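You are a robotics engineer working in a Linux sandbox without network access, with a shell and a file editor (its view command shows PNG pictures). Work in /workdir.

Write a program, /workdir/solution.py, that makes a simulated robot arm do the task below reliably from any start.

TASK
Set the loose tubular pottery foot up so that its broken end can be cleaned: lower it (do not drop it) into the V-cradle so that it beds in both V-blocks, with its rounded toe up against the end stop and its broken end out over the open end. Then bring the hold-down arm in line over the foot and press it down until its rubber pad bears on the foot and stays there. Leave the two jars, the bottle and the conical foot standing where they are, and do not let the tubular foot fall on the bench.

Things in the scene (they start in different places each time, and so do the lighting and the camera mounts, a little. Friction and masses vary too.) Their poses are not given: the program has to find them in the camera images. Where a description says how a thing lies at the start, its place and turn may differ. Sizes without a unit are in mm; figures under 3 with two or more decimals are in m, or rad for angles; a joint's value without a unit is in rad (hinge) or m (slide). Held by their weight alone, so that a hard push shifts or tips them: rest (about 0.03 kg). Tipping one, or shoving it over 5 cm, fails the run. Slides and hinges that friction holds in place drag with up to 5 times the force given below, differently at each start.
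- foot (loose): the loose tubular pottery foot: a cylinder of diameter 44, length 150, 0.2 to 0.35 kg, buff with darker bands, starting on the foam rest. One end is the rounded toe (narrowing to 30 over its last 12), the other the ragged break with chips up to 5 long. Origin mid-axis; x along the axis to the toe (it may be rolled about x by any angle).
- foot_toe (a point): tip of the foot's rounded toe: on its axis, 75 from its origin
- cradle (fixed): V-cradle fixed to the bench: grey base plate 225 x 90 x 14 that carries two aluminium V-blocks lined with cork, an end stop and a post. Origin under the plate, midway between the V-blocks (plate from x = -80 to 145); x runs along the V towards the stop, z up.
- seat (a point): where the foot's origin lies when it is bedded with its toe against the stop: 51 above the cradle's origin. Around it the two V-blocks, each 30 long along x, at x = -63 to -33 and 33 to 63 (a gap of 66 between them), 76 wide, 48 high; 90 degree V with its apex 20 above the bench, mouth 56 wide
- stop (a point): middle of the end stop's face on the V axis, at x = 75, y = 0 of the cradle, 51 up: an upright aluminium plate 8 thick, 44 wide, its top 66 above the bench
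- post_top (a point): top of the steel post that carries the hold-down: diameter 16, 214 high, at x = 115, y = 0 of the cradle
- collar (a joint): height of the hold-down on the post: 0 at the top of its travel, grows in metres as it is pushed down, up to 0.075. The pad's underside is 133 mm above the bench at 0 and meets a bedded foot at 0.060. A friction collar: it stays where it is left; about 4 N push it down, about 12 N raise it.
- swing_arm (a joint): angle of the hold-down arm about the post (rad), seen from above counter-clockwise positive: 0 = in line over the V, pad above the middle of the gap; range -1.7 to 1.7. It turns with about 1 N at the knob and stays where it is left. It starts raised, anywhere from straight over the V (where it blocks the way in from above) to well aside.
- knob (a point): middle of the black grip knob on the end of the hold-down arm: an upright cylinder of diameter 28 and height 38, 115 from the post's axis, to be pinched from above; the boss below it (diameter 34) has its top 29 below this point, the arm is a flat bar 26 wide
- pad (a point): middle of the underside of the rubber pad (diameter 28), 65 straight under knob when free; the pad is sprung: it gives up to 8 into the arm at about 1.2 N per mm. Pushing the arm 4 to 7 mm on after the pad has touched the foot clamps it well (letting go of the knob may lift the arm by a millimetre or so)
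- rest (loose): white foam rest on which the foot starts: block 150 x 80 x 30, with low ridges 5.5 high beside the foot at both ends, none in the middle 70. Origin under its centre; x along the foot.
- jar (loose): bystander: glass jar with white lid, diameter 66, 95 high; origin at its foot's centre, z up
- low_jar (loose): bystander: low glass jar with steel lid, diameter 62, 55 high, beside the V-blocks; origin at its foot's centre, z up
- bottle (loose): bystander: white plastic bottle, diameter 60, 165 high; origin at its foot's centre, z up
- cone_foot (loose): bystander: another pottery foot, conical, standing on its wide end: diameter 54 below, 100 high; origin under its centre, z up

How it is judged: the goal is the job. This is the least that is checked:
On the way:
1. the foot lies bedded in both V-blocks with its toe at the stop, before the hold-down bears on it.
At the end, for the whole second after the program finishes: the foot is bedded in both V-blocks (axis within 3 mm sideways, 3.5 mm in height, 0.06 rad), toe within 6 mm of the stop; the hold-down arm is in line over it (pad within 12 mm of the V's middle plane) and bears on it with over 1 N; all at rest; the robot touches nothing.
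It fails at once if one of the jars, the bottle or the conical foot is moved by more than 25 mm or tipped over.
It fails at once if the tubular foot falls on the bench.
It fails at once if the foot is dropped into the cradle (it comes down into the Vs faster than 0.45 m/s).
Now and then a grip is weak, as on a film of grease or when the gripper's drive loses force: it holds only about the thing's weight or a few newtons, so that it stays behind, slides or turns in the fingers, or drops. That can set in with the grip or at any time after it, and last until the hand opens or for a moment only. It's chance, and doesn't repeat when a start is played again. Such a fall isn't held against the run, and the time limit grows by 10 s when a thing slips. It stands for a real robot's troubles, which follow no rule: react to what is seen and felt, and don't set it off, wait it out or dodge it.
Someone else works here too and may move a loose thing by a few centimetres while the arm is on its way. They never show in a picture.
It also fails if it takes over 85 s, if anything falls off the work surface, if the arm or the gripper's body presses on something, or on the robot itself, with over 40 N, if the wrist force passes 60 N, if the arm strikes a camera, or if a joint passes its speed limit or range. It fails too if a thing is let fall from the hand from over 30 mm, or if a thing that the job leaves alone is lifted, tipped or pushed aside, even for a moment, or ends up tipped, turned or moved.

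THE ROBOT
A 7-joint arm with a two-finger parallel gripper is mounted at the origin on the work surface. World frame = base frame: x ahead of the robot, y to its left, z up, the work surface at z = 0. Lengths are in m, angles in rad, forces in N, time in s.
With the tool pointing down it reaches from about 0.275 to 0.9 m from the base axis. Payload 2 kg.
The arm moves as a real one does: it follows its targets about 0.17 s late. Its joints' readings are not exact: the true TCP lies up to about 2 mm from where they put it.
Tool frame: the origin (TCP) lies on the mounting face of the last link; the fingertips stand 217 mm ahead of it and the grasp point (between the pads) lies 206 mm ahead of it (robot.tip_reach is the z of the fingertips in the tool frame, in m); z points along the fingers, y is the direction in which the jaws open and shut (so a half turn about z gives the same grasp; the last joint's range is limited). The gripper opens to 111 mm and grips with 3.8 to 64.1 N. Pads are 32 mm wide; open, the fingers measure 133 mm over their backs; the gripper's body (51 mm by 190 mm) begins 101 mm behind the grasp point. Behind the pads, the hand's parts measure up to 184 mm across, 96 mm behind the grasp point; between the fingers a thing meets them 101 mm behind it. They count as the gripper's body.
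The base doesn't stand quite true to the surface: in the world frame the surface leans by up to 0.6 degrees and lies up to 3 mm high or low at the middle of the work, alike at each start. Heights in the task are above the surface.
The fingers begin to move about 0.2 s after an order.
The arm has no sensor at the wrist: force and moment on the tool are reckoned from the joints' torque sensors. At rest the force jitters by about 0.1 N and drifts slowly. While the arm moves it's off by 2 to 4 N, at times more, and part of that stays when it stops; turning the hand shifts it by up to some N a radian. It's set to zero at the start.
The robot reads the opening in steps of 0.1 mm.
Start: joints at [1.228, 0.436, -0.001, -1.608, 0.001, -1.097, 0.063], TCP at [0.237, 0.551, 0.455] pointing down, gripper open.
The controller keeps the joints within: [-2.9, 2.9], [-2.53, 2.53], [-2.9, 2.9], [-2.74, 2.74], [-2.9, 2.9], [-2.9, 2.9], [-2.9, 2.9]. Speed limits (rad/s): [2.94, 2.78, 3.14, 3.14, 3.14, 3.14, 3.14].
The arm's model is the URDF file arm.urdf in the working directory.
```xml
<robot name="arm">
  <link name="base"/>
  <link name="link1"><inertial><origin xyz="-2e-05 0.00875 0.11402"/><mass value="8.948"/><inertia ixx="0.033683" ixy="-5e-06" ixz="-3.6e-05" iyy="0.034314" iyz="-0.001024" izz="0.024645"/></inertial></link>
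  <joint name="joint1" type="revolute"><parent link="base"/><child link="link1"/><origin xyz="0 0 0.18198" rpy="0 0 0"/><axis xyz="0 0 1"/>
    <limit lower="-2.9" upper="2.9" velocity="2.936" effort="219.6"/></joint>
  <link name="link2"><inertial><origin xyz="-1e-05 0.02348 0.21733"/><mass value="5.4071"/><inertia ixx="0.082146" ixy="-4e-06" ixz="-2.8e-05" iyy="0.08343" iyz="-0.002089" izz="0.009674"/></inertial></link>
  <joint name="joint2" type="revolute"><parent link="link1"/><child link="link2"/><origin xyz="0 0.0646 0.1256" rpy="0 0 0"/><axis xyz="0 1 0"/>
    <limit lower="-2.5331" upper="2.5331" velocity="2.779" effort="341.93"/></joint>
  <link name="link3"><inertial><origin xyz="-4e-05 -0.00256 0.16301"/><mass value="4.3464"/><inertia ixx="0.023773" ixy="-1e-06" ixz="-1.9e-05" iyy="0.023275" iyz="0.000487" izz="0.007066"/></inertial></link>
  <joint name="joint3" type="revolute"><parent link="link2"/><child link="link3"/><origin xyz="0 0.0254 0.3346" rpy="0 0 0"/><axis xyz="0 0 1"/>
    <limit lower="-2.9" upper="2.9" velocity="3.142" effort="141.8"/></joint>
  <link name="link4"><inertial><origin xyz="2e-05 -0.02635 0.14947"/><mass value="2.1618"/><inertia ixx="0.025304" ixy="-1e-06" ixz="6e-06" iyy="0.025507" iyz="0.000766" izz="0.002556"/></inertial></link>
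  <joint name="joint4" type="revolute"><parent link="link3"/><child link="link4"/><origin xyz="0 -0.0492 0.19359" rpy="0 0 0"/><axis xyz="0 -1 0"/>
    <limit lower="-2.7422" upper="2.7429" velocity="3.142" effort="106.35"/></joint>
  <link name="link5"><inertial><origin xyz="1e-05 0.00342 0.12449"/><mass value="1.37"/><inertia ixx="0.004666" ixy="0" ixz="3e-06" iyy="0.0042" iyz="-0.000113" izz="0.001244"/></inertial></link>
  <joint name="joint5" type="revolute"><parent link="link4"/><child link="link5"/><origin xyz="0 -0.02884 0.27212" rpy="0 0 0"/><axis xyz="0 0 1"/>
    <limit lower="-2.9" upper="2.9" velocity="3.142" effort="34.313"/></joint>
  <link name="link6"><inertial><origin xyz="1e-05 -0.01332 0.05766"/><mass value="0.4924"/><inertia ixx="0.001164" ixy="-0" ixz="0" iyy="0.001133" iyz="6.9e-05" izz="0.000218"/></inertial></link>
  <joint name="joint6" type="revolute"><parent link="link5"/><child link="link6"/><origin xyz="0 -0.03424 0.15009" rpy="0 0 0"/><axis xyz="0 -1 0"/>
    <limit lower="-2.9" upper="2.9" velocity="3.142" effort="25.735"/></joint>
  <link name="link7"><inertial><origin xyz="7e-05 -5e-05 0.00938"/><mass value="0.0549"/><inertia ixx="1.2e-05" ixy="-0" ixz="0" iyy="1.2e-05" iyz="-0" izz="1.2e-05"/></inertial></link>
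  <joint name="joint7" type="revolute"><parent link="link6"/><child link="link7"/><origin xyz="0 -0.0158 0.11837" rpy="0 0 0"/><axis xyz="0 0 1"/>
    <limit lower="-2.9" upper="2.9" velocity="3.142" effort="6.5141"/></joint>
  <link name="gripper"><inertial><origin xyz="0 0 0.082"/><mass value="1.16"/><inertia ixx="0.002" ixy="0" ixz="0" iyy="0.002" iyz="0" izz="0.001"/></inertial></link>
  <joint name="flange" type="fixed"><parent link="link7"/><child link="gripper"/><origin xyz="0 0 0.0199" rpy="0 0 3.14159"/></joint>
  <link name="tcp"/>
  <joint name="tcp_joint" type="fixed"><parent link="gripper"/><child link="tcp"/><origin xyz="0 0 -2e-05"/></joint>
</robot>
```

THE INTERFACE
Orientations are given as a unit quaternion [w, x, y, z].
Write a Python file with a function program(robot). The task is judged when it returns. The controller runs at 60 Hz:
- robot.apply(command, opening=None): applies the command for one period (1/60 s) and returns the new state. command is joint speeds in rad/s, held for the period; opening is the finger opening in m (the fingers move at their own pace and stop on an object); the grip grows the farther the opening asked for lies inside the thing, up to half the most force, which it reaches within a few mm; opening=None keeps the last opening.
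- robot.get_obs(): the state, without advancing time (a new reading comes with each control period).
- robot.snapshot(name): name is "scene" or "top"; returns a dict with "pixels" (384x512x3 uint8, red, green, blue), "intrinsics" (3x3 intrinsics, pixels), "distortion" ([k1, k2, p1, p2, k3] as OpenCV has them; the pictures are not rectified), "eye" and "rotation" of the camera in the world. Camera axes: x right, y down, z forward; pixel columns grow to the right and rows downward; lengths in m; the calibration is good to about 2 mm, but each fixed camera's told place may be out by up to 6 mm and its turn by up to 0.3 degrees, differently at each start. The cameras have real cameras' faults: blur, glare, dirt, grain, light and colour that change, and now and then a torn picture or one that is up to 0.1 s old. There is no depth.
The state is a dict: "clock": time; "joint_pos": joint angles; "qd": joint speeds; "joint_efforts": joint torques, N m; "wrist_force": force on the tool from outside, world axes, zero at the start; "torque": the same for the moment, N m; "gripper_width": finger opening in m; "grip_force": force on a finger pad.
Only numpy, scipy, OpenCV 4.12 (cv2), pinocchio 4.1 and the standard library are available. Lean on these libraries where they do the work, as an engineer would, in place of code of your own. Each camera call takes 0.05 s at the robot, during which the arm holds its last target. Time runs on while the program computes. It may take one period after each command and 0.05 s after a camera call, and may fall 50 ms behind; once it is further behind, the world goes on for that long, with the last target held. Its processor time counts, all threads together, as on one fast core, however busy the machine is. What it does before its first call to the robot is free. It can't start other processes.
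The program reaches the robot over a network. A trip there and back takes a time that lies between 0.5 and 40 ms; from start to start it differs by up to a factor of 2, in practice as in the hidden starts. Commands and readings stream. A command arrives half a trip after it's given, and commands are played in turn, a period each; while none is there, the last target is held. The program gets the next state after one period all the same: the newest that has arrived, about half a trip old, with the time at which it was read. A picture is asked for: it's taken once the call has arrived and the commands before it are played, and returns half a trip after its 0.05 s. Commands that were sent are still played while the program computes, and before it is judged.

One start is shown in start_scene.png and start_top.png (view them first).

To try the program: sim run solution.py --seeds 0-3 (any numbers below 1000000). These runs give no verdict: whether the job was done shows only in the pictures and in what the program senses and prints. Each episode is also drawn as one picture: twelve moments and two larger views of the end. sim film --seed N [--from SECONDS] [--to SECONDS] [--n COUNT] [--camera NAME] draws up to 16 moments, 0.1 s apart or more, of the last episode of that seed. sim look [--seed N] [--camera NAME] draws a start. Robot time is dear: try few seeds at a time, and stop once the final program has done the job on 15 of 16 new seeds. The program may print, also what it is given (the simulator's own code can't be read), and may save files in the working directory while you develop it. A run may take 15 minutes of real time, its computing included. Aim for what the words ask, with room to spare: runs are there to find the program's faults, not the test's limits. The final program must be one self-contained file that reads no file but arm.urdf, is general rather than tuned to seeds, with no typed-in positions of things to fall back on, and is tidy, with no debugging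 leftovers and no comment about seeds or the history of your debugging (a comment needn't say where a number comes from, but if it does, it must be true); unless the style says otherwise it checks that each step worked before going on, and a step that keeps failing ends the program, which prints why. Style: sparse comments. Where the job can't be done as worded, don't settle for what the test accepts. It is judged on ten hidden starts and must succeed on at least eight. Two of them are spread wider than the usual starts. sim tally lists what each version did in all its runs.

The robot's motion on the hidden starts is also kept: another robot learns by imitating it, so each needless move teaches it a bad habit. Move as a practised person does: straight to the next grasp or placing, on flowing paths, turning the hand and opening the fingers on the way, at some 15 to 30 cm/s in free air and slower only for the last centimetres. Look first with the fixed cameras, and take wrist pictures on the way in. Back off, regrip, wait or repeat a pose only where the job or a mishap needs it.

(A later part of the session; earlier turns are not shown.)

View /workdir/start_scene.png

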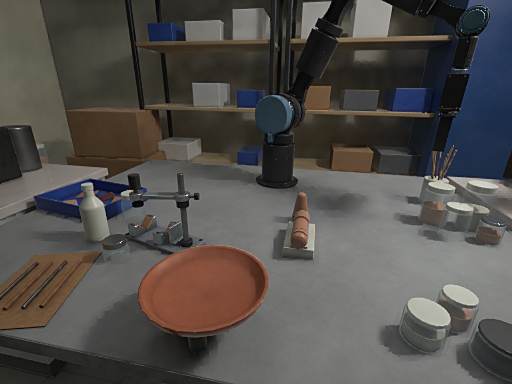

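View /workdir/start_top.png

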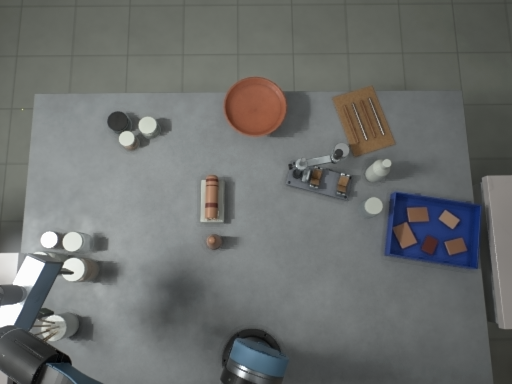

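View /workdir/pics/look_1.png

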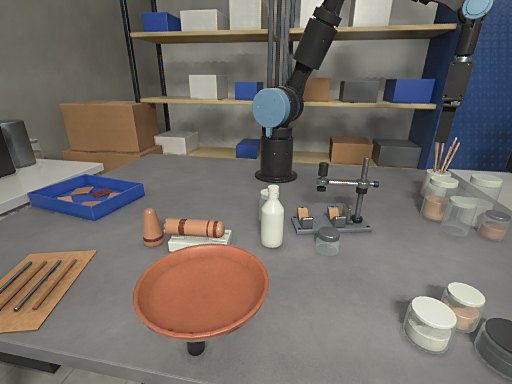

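```bash
cd /workdir; mkdir -p dev data; cat > dev/cap.py <<'E'
import pickle, time, os, numpy as np
def program(robot):
    o=robot.get_obs()
    d={'obs':o,'scene':[],'top':[]}
    for i in range(4):
        for c in('top','scene'):
            d[c].append(robot.snapshot(c))
    print(o, robot.get_obs()['clock'], robot.tip_reach, [a for a in dir(robot) if not a.startswith('_')])
    for c in('top','scene'):
        print({k:v for k,v in d[c][0].items() if k!='pixels'})
    n=len([f for f in os.listdir('data') if f.startswith('cap')])
    pickle.dump(d,open('data/cap_%d_%d.pkl'%(n,int(time.time()*1000)%100000),'wb'))
E
time sim run dev/cap.py --seeds 0-1; ls data pics
```

```bash
cd /workdir; for s in 0 2 3 4 5 6 7 8 9 10 11 12; do sim look --seed $s --camera top; done; ls pics
```

```text
seed 0: ran (1.81 s)
  peaks (forces smoothed over 0.04 s; joint_speed as a share of its limit): {'wrist_N': 0.03, 'joint_speed': 0.0}
  printed:
    {'clock': 0.0, 'joint_pos': array([ 1.22839087e+00,  4.36965738e-01, -1.12662597e-03, -1.60900512e+00,
            7.15938433e-04, -1.09713564e+00,  6.30084545e-02]), 'qd': array([-0.00064758, -0.00039155, -0.00053543, -0.00050844,  0.000907  ,
            0.0018526 , -0.00031244]), 'joint_efforts': array([ 1.54166194e-01, -3.89397279e+01, -1.93830665e+00,  1.39680467e+01,
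           -6.94009695e-01,  1.76076074e-02,  1.66329552e-02]), 'wrist_force': array([0., 0., 0.]), 'torque': array([-0.00250746, -0.00162192, -0.00377161]), 'grip_force': 0.0, 'gripper_width': 0.11118} 0.5 0.217 ['PlanningError', 'apply', 'get_obs', 'snapshot', 'tip_reach']
    {'intrinsics': array([[430.112,   0.   , 255.5  ],
           [  0.   , 430.112, 191.5  ],
           [  0.   ,   0.   ,   1.   ]]), 'distortion': array([0., 0., 0., 0., 0.]), 'eye': array([ 2.66064302e-01, -8.52705809e-04,  1.50331859e+00]), 'rotation': array([ 0.0678915 , -0.70124169,  0.7057088 , -0.07500611])}
    {'intrinsics': array([[269.36888889,   0.        , 255.5       ],
           [  0.        , 269.36888889, 191.5       ],
           [  0.        ,   0.        ,   1.        ]]), 'distortion': array([ 0.003 , -0.0001,  0.    ,  0.    ,  0.    ]), 'eye': array([1.18507947, 0.15781064, 0.44775363]), 'rotation': array([-0.33231419,  0.52071632,  0.66236716, -0.4239004 ])}
seed 1: ran (1.81 s)
  peaks (forces smoothed over 0.04 s; joint_speed as a share of its limit): {'wrist_N': 0.03, 'joint_speed': 0.0}
  printed:
    {'clock': 0.0, 'joint_pos': array([ 1.22839633e+00,  4.36970741e-01, -1.13424019e-03, -1.60901056e+00,
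            7.17480768e-04, -1.09712120e+00,  6.29976627e-02]), 'qd': array([-5.55099735e-04, -1.56686845e-04,  6.71156304e-04,  3.86706013e-05,
            9.86387057e-04,  1.37255527e-03, -1.31257635e-04]), 'joint_efforts': array([ 1.56588101e-01, -3.89217066e+01, -1.92964316e+00,  1.39894990e+01,
           -6.77956561e-01,  2.45290445e-02,  1.63507903e-02]), 'wrist_force': array([0., 0., 0.]), 'torque': array([ 0.00372186, -0.00851545,  0.00251938]), 'grip_force': 0.0, 'gripper_width': 0.11118} 0.5 0.217 ['PlanningError', 'apply', 'get_obs', 'snapshot', 'tip_reach']
    {'intrinsics': array([[430.112,   0.   , 255.5  ],
           [  0.   , 430.112, 191.5  ],
           [  0.   ,   0.   ,   1.   ]]), 'distortion': array([0., 0., 0., 0., 0.]), 'eye': array([0.24848855, 0.00989632, 1.52423004]), 'rotation': array([ 0.07276723, -0.68988643,  0.7163595 , -0.07477101])}
    {'intrinsics': array([[269.36888889,   0.        , 255.5       ],
           [  0.        , 269.36888889, 191.5       ],
           [  0.        ,   0.        ,   1.        ]]), 'distortion': array([ 0.003 , -0.0001,  0.    ,  0.    ,  0.    ]), 'eye': array([1.18800009, 0.13607497, 0.40956999]), 'rotation': array([-0.35232348,  0.52908597,  0.6424504 , -0.42801132])}
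2 run
data:
cap_0_68647.pkl
cap_1_69343.pkl

pics:
look_1.png

real	0m4.451s
user	0m0.025s
sys	0m0.004s
```

```text
picture: /workdir/pics/look_2.png
picture: /workdir/pics/look_3.png
picture: /workdir/pics/look_4.png
picture: /workdir/pics/look_5.png
picture: /workdir/pics/look_6.png
picture: /workdir/pics/look_7.png
picture: /workdir/pics/look_8.png
picture: /workdir/pics/look_9.png
picture: /workdir/pics/look_10.png
picture: /workdir/pics/look_11.png
picture: /workdir/pics/look_12.png
picture: /workdir/pics/look_13.png
look_1.png
look_10.png
look_11.png
look_12.png
look_13.png
look_2.png
look_3.png
look_4.png
look_5.png
look_6.png
look_7.png
look_8.png
look_9.png
```

```bash
cd /workdir; python3 -c "
import cv2,numpy as np
im=[cv2.imread('pics/look_%d.png'%i) for i in range(2,14)]
print(im[0].shape)
im=[cv2.resize(i[50:330,60:460],None,fx=1.25,fy=1.25,interpolation=cv2.INTER_CUBIC) for i in im]
cv2.imwrite('pics/m.png',np.vstack([np.hstack(im[i:i+3]) for i in range(0,12,3)]))"
```

View /workdir/pics/m.png

```text
(384, 512, 3)
```

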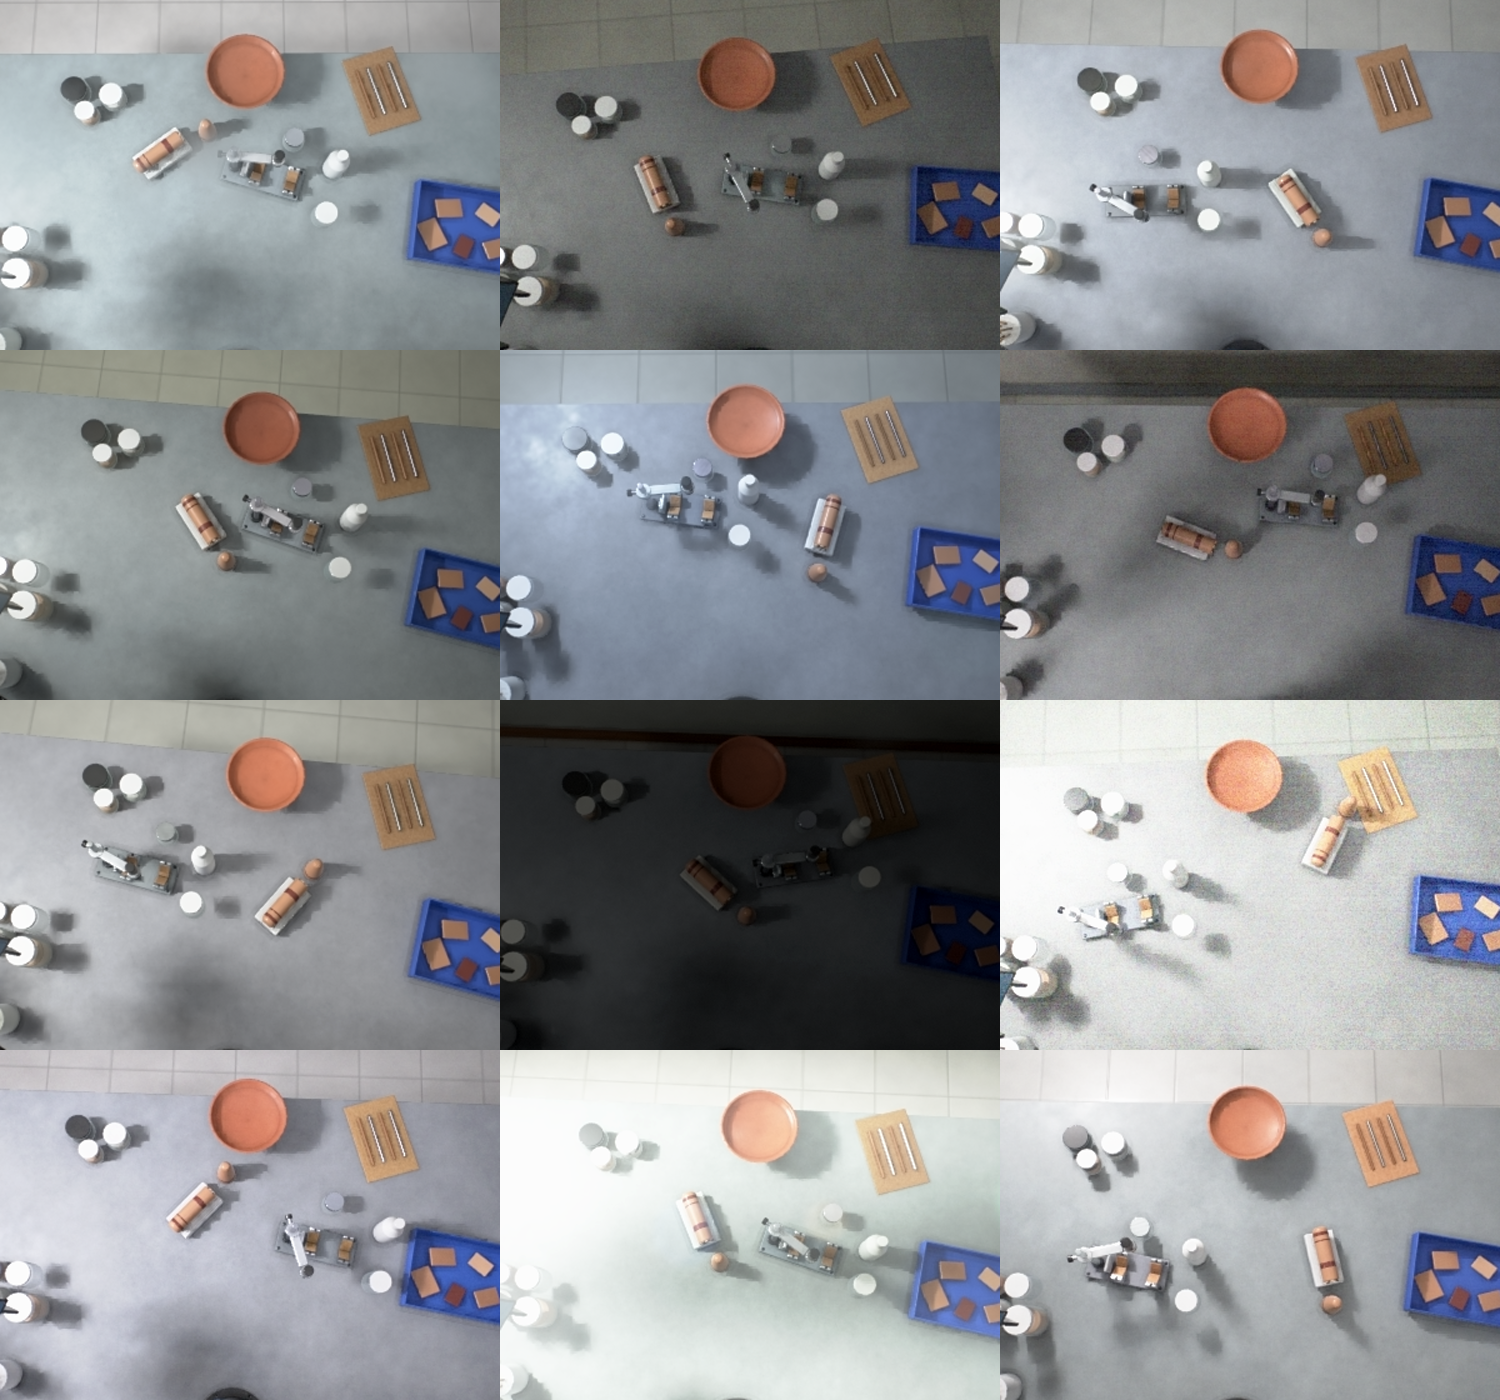

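```bash
cd /workdir; cat > dev/cap.py <<'E'
import pickle, time, os, numpy as np
def program(robot):
    o=robot.get_obs()
    d={'obs':o,'scene':[],'top':[]}
    for i in range(3):
        for c in('top','scene'):
            d[c].append(robot.snapshot(c))
    name='data/cap_%d.pkl'%(int(abs(d['top'][0]['eye'][0])*1e8))
    print(name)
    pickle.dump(d,open(name,'wb'))
E
mv data/cap_0_*.pkl data/s0.pkl; mv data/cap_1_*.pkl data/s1.pkl
sim run dev/cap.py --seeds 2-23 > /tmp/o.txt; python3 - <<'E'
import re,os
t=open('/tmp/o.txt').read()
for s,f in re.findall(r'seed (\d+):.*?(data/cap_\d+.pkl)',t,re.S): os.rename(f,'data/s%s.pkl'%s)
E
head -5 /tmp/o.txt; ls data
cat > dev/zoom.py <<'E'
import pickle,cv2,numpy as np,sys
def load(s): return pickle.load(open('/workdir/data/s%d.pkl'%s,'rb'))
if __name__=='__main__':
    d=load(1)
    a=np.mean([x['pixels'] for x in d['top']],0).astype(np.uint8)[...,::-1]
    b=np.mean([x['pixels'] for x in d['scene']],0).astype(np.uint8)[...,::-1]
    cv2.imwrite('pics/z.png',np.vstack([cv2.resize(a[130:250,120:400],None,fx=5.5,fy=5.5,interpolation=cv2.INTER_CUBIC),cv2.resize(b[145:265,120:400],None,fx=5.5,fy=5.5,interpolation=cv2.INTER_CUBIC)]))
E
python3 dev/zoom.py
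```

View /workdir/pics/z.png

```text
seed 2: ran (1.68 s)
  peaks (forces smoothed over 0.04 s; joint_speed as a share of its limit): {'wrist_N': 0.03, 'joint_speed': 0.0}
  printed:
    data/cap_25990047.pkl
seed 3: ran (1.67 s)
s0.pkl
s1.pkl
s10.pkl
s11.pkl
s12.pkl
s13.pkl
s14.pkl
s15.pkl
s16.pkl
s17.pkl
s18.pkl
s19.pkl
s2.pkl
s20.pkl
s21.pkl
s22.pkl
s23.pkl
s3.pkl
s4.pkl
s5.pkl
s6.pkl
s7.pkl
s8.pkl
s9.pkl
```

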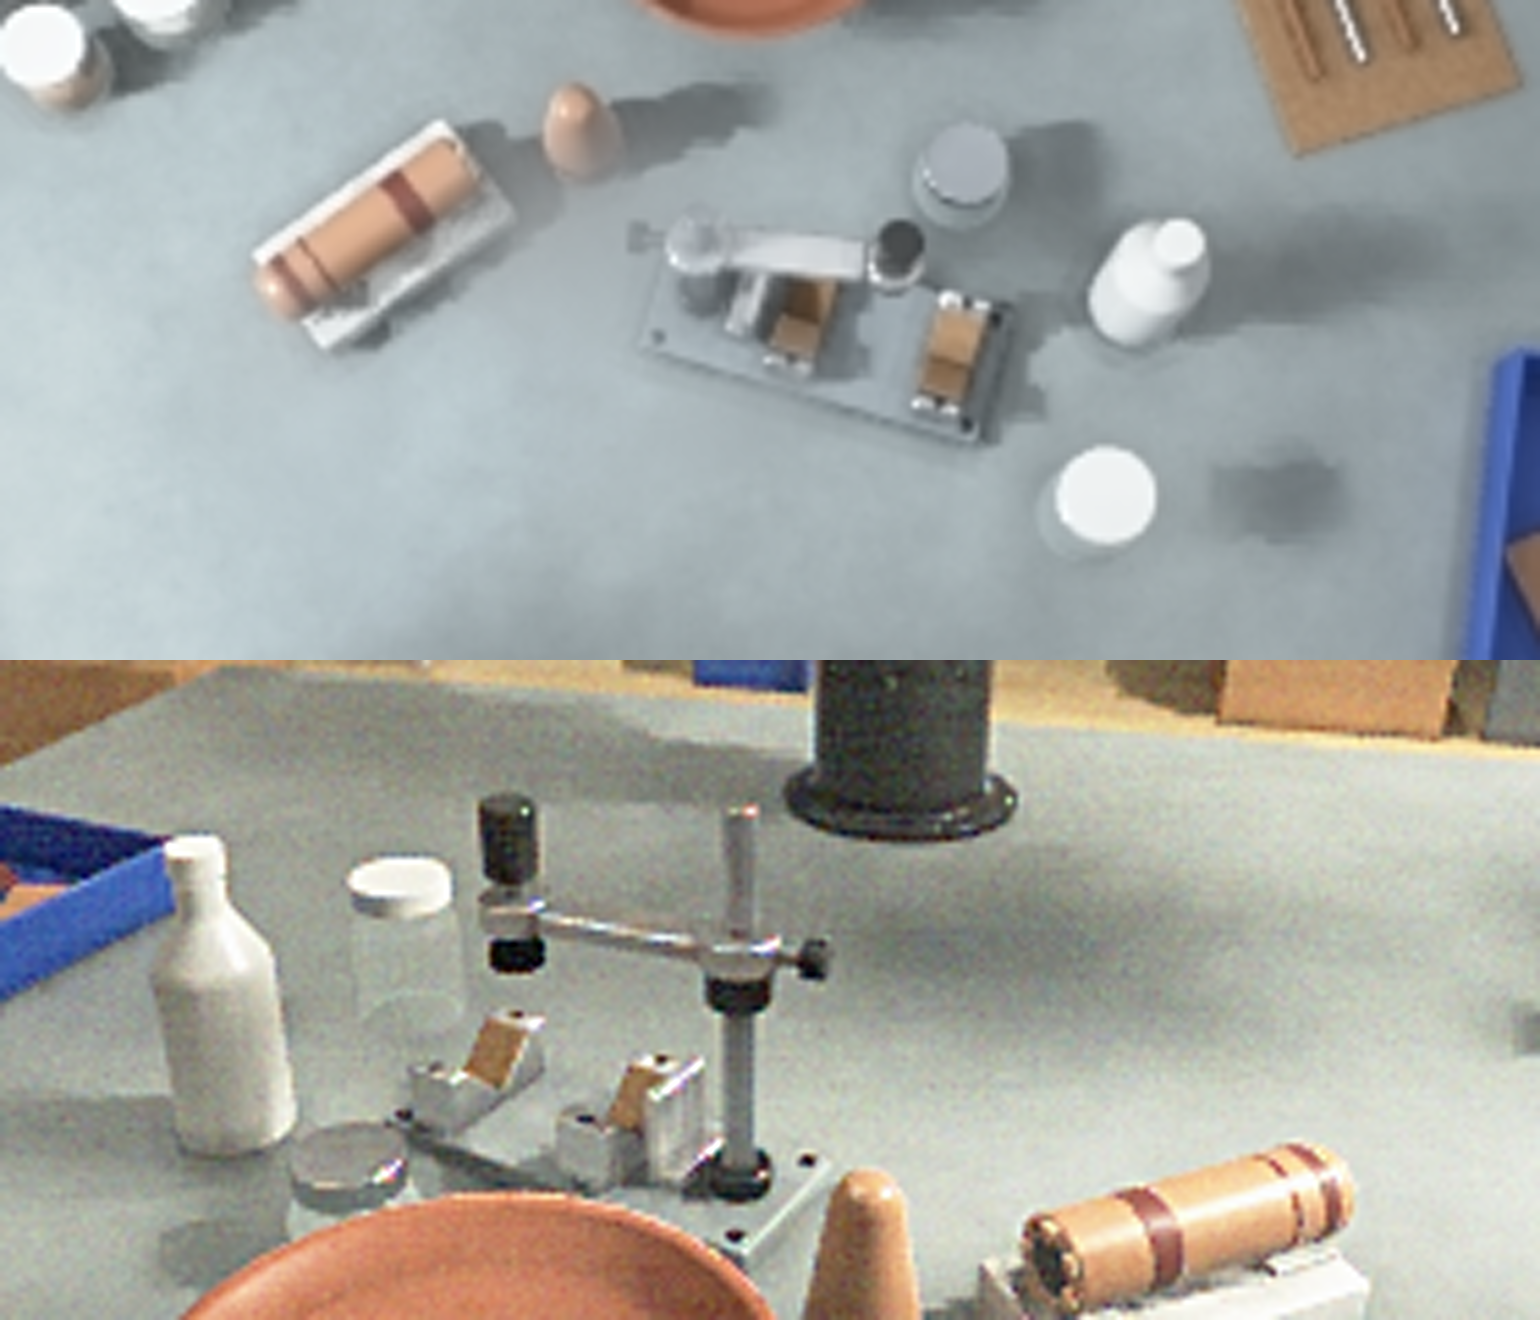

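```bash
cd /workdir; mv data/s0.pkl data/t; mv data/s1.pkl data/s0.pkl; mv data/t data/s1.pkl; python3 - <<'E'
import sys; sys.path.insert(0,'dev')
from zoom import *
print(load(0)['top'][0]['eye'])
for cam,sl,f in (('scene',np.s_[140:290,60:440],1.7),('top',np.s_[110:260,80:460],1.7)):
  for part in (0,1):
    ims=[]
    for s in range(part*12,part*12+12):
        d=load(s); a=d[cam][0]['pixels'][...,::-1][sl]
        a=cv2.resize(a,None,fx=f,fy=f,interpolation=cv2.INTER_CUBIC); cv2.putText(a,str(s),(5,20),0,.7,(0,255,255),2); ims.append(a)
    cv2.imwrite('pics/m_%s%d.png'%(cam,part),np.vstack([np.hstack(ims[i:i+3]) for i in range(0,12,3)]))
for s in range(24):
    d=load(s)
    print(s,[ (np.round(d[c][0]['eye'],2).tolist(), round(d[c][0]['intrinsics'][0,0]), d[c][0]['distortion'][0], [int(np.median(x['pixels'][150:300,100:400])) for x in d[c]], round(float(np.std(d[c][0]['pixels'][150:300,100:400].astype(float)-d[c][1]['pixels'][150:300,100:400])/1.41),1)) for c in ('top','scene')])
E
```

View /workdir/pics/m_scene0.png

View /workdir/pics/m_scene1.png

View /workdir/pics/m_top1.png

```text
[ 2.66064302e-01 -8.52705809e-04  1.50331859e+00]
0 [([0.27, -0.0, 1.5], 430, np.float64(0.0), [166, 166, 166, 166], 0.4), ([1.19, 0.16, 0.45], 269, np.float64(0.003), [160, 160, 161, 160], 9.4)]
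1 [([0.25, 0.01, 1.52], 430, np.float64(0.0), [79, 79, 79, 78], 0.5), ([1.19, 0.14, 0.41], 269, np.float64(0.003), [122, 117, 122, 121], 1.4)]
2 [([0.26, 0.03, 1.53], 430, np.float64(0.0), [96, 95, 96], 2.8), ([1.2, 0.16, 0.43], 269, np.float64(0.003), [118, 118, 130], 0.7)]
3 [([0.27, 0.01, 1.53], 430, np.float64(0.0), [165, 165, 165], 1.0), ([1.2, 0.15, 0.43], 269, np.float64(0.003), [172, 166, 155], 2.6)]
4 [([0.25, -0.0, 1.53], 430, np.float64(0.0), [130, 129, 127], 1.4), ([1.2, 0.17, 0.43], 269, np.float64(0.003), [143, 142, 141], 2.1)]
5 [([0.26, 0.02, 1.52], 430, np.float64(0.0), [140, 140, 140], 0.4), ([1.19, 0.15, 0.43], 269, np.float64(0.003), [131, 136, 131], 9.2)]
6 [([0.29, -0.0, 1.52], 430, np.float64(0.0), [117, 116, 116], 4.0), ([1.19, 0.15, 0.44], 269, np.float64(0.003), [147, 163, 163], 5.5)]
7 [([0.25, 0.0, 1.51], 430, np.float64(0.0), [153, 152, 153], 0.6), ([1.18, 0.14, 0.41], 269, np.float64(0.003), [91, 88, 95], 0.8)]
8 [([0.28, 0.02, 1.52], 430, np.float64(0.0), [32, 29, 31], 1.5), ([1.22, 0.16, 0.41], 269, np.float64(0.003), [191, 191, 191], 0.3)]
9 [([0.26, 0.01, 1.53], 430, np.float64(0.0), [218, 218, 218], 4.9), ([1.19, 0.16, 0.42], 269, np.float64(0.003), [139, 134, 134], 1.9)]
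10 [([0.29, 0.0, 1.53], 430, np.float64(0.0), [180, 180, 180], 1.1), ([1.19, 0.16, 0.43], 269, np.float64(0.003), [144, 149, 136], 1.6)]
11 [([0.26, 0.0, 1.53], 430, np.float64(0.0), [217, 219, 216], 14.3), ([1.18, 0.17, 0.43], 269, np.float64(0.003), [118, 118, 118], 0.4)]
12 [([0.27, 0.02, 1.52], 430, np.float64(0.0), [171, 171, 171], 1.2), ([1.19, 0.16, 0.44], 269, np.float64(0.003), [152, 154, 154], 0.9)]
13 [([0.28, 0.01, 1.53], 430, np.float64(0.0), [116, 117, 117], 3.0), ([1.21, 0.16, 0.44], 269, np.float64(0.003), [111, 111, 111], 1.4)]
14 [([0.28, 0.01, 1.52], 430, np.float64(0.0), [116, 110, 124], 3.2), ([1.2, 0.15, 0.43], 269, np.float64(0.003), [148, 145, 162], 14.9)]
15 [([0.26, 0.01, 1.53], 430, np.float64(0.0), [149, 149, 149], 0.9), ([1.19, 0.13, 0.42], 269, np.float64(0.003), [83, 104, 97], 3.6)]
16 [([0.26, -0.01, 1.53], 430, np.float64(0.0), [151, 151, 151], 3.4), ([1.21, 0.15, 0.42], 269, np.float64(0.003), [108, 108, 105], 1.2)]
17 [([0.29, 0.02, 1.51], 430, np.float64(0.0), [157, 154, 155], 2.5), ([1.2, 0.14, 0.43], 269, np.float64(0.003), [169, 151, 165], 3.3)]
18 [([0.27, -0.01, 1.53], 430, np.float64(0.0), [203, 203, 203], 0.9), ([1.2, 0.16, 0.41], 269, np.float64(0.003), [102, 99, 100], 4.8)]
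19 [([0.28, 0.0, 1.52], 430, np.float64(0.0), [99, 99, 99], 0.4), ([1.21, 0.15, 0.42], 269, np.float64(0.003), [168, 181, 147], 3.6)]
20 [([0.28, 0.03, 1.53], 430, np.float64(0.0), [129, 132, 134], 9.2), ([1.2, 0.14, 0.45], 269, np.float64(0.003), [91, 93, 86], 0.7)]
21 [([0.28, 0.03, 1.51], 430, np.float64(0.0), [143, 143, 143], 0.9), ([1.19, 0.14, 0.45], 269, np.float64(0.003), [88, 90, 90], 0.5)]
22 [([0.25, -0.0, 1.5], 430, np.float64(0.0), [123, 127, 131], 5.9), ([1.2, 0.17, 0.44], 269, np.float64(0.003), [100, 116, 114], 3.7)]
23 [([0.27, 0.01, 1.54], 430, np.float64(0.0), [129, 129, 129], 0.4), ([1.19, 0.16, 0.42], 269, np.float64(0.003), [75, 77, 78], 0.8)]
```

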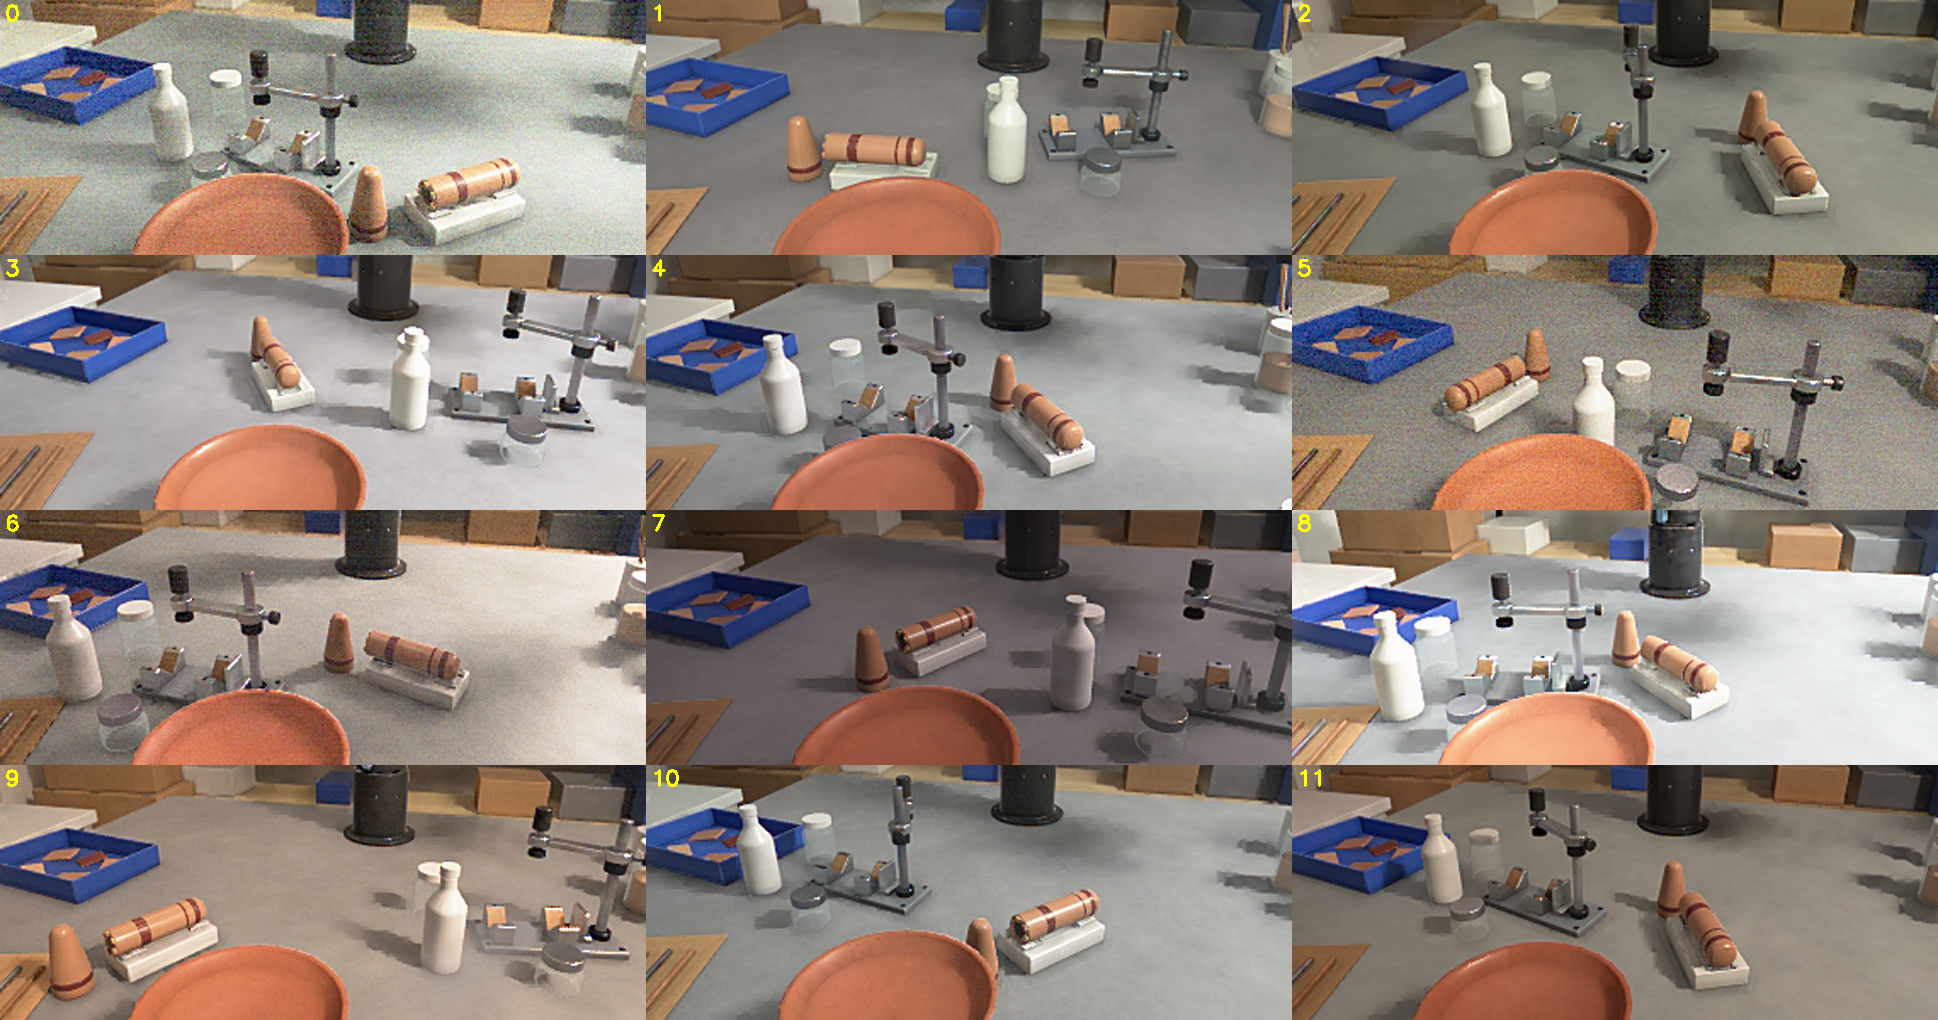

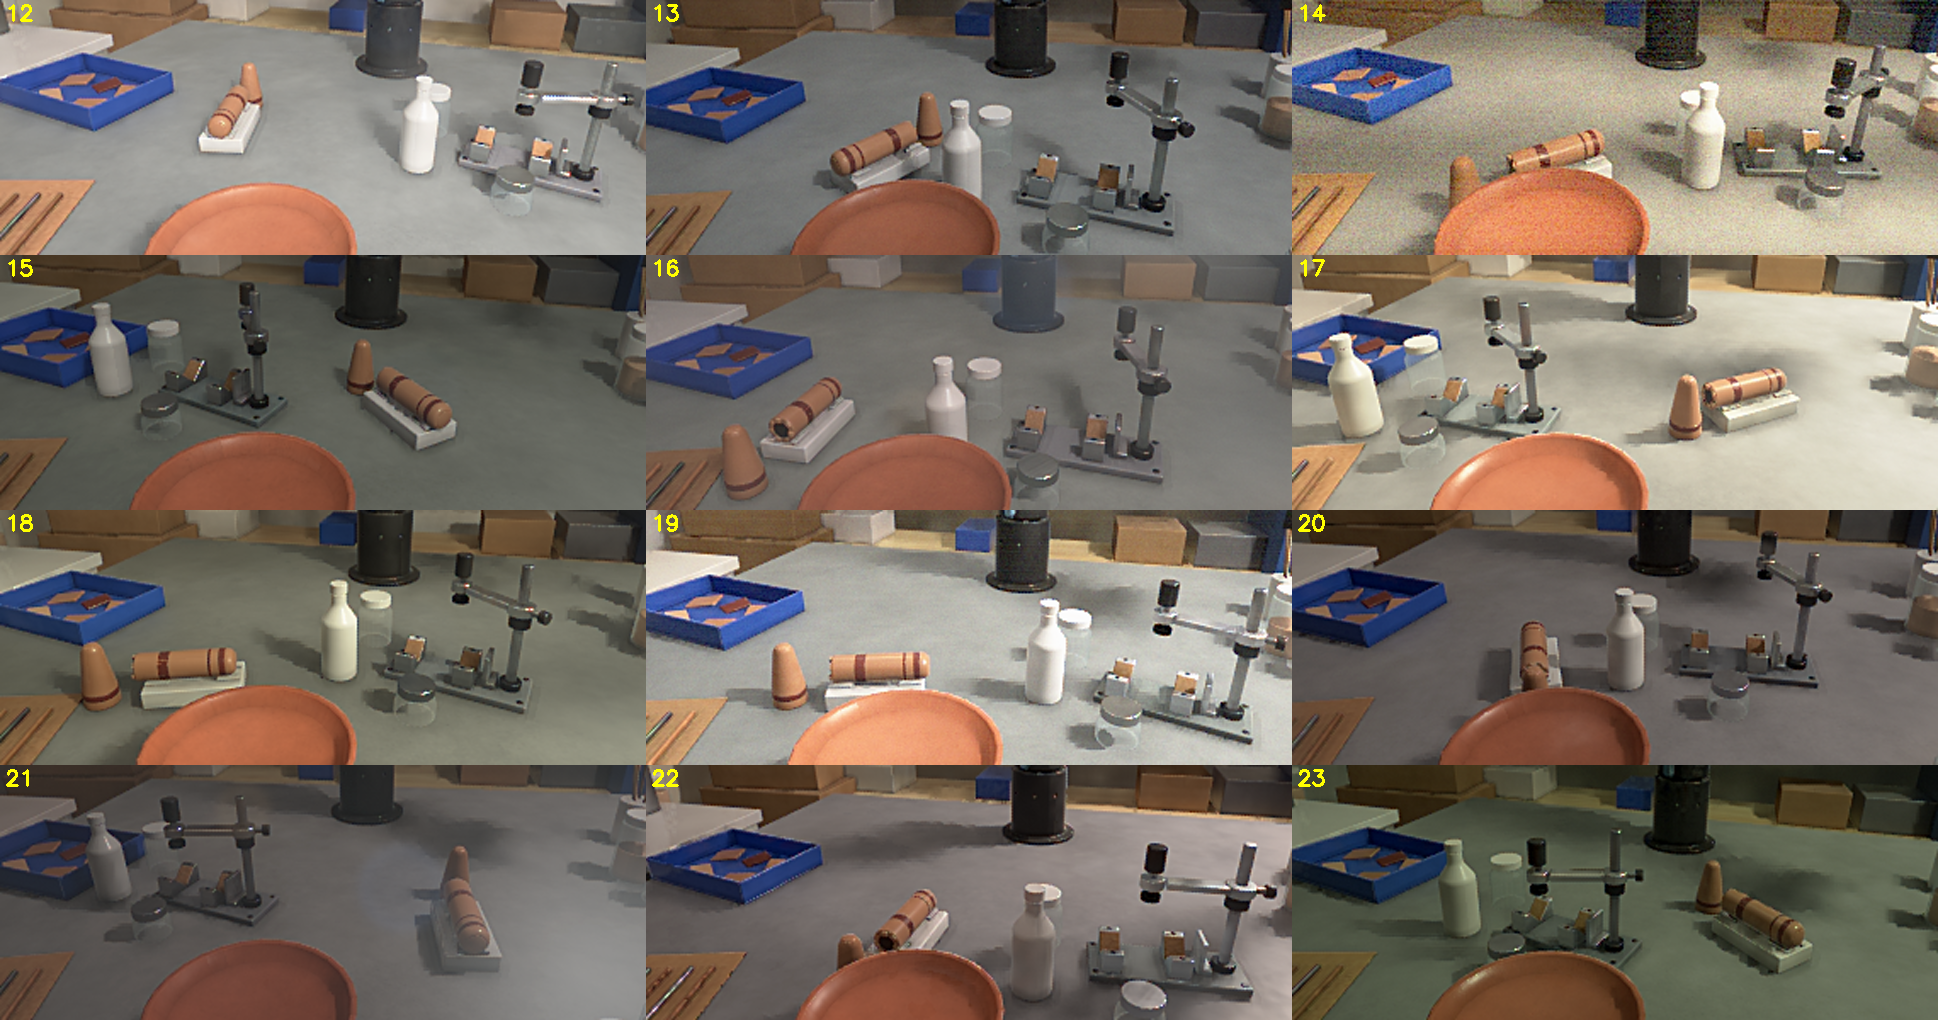

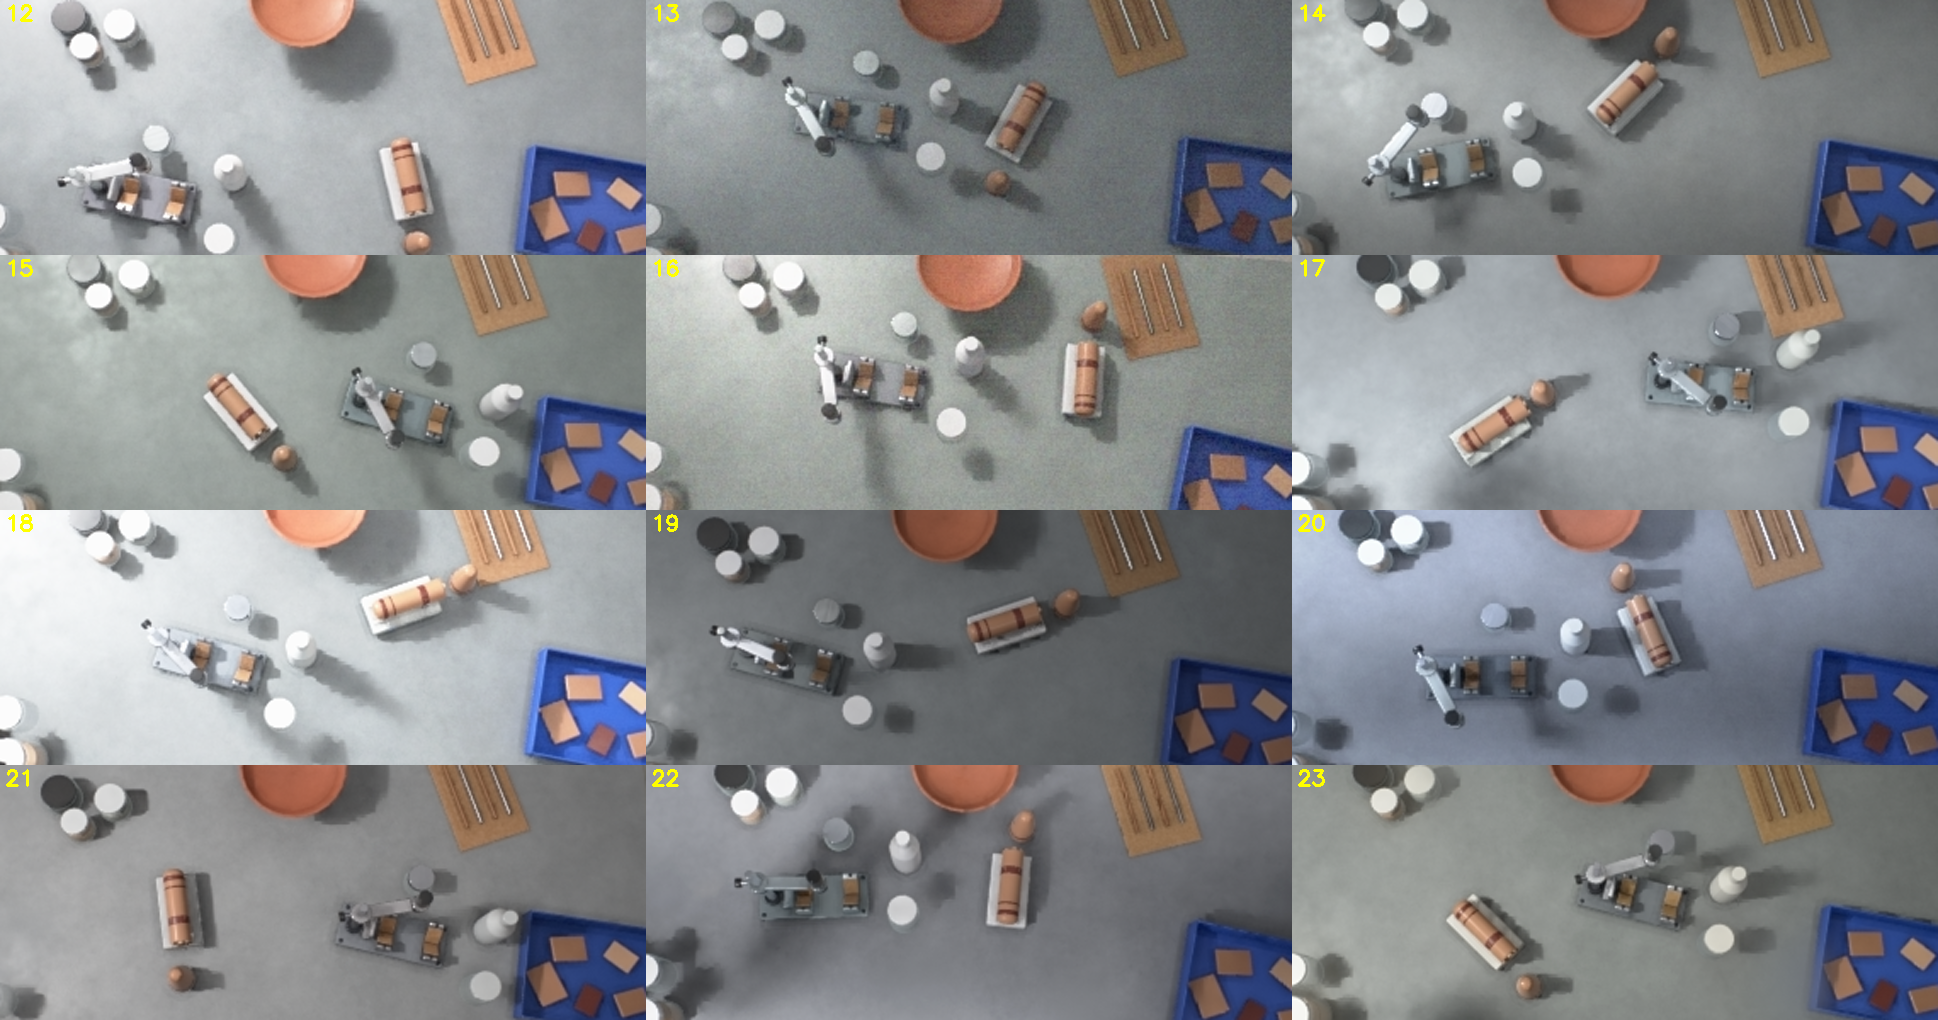

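```bash
cd /workdir; python3 - <<'E'
import sys; sys.path.insert(0,'dev')
from zoom import *
def c(s,cam,x,y,w=110,h=100,f=7):
    d=load(s); a=np.mean([k['pixels'] for k in d[cam]],0).astype(np.uint8)[...,::-1]
    return cv2.resize(a[y:y+h,x:x+w],None,fx=f,fy=f,interpolation=cv2.INTER_CUBIC)
cv2.imwrite('pics/z.png',np.vstack([np.hstack([c(22,'scene',310,178),c(13,'scene',275,168,h=115)[:700]]),np.hstack([c(12,'top',105,170),c(12,'top',200,284)]),np.hstack([c(18,'scene',230,100),c(18,'scene',100,190)])]))
E
```

View /workdir/pics/z.png

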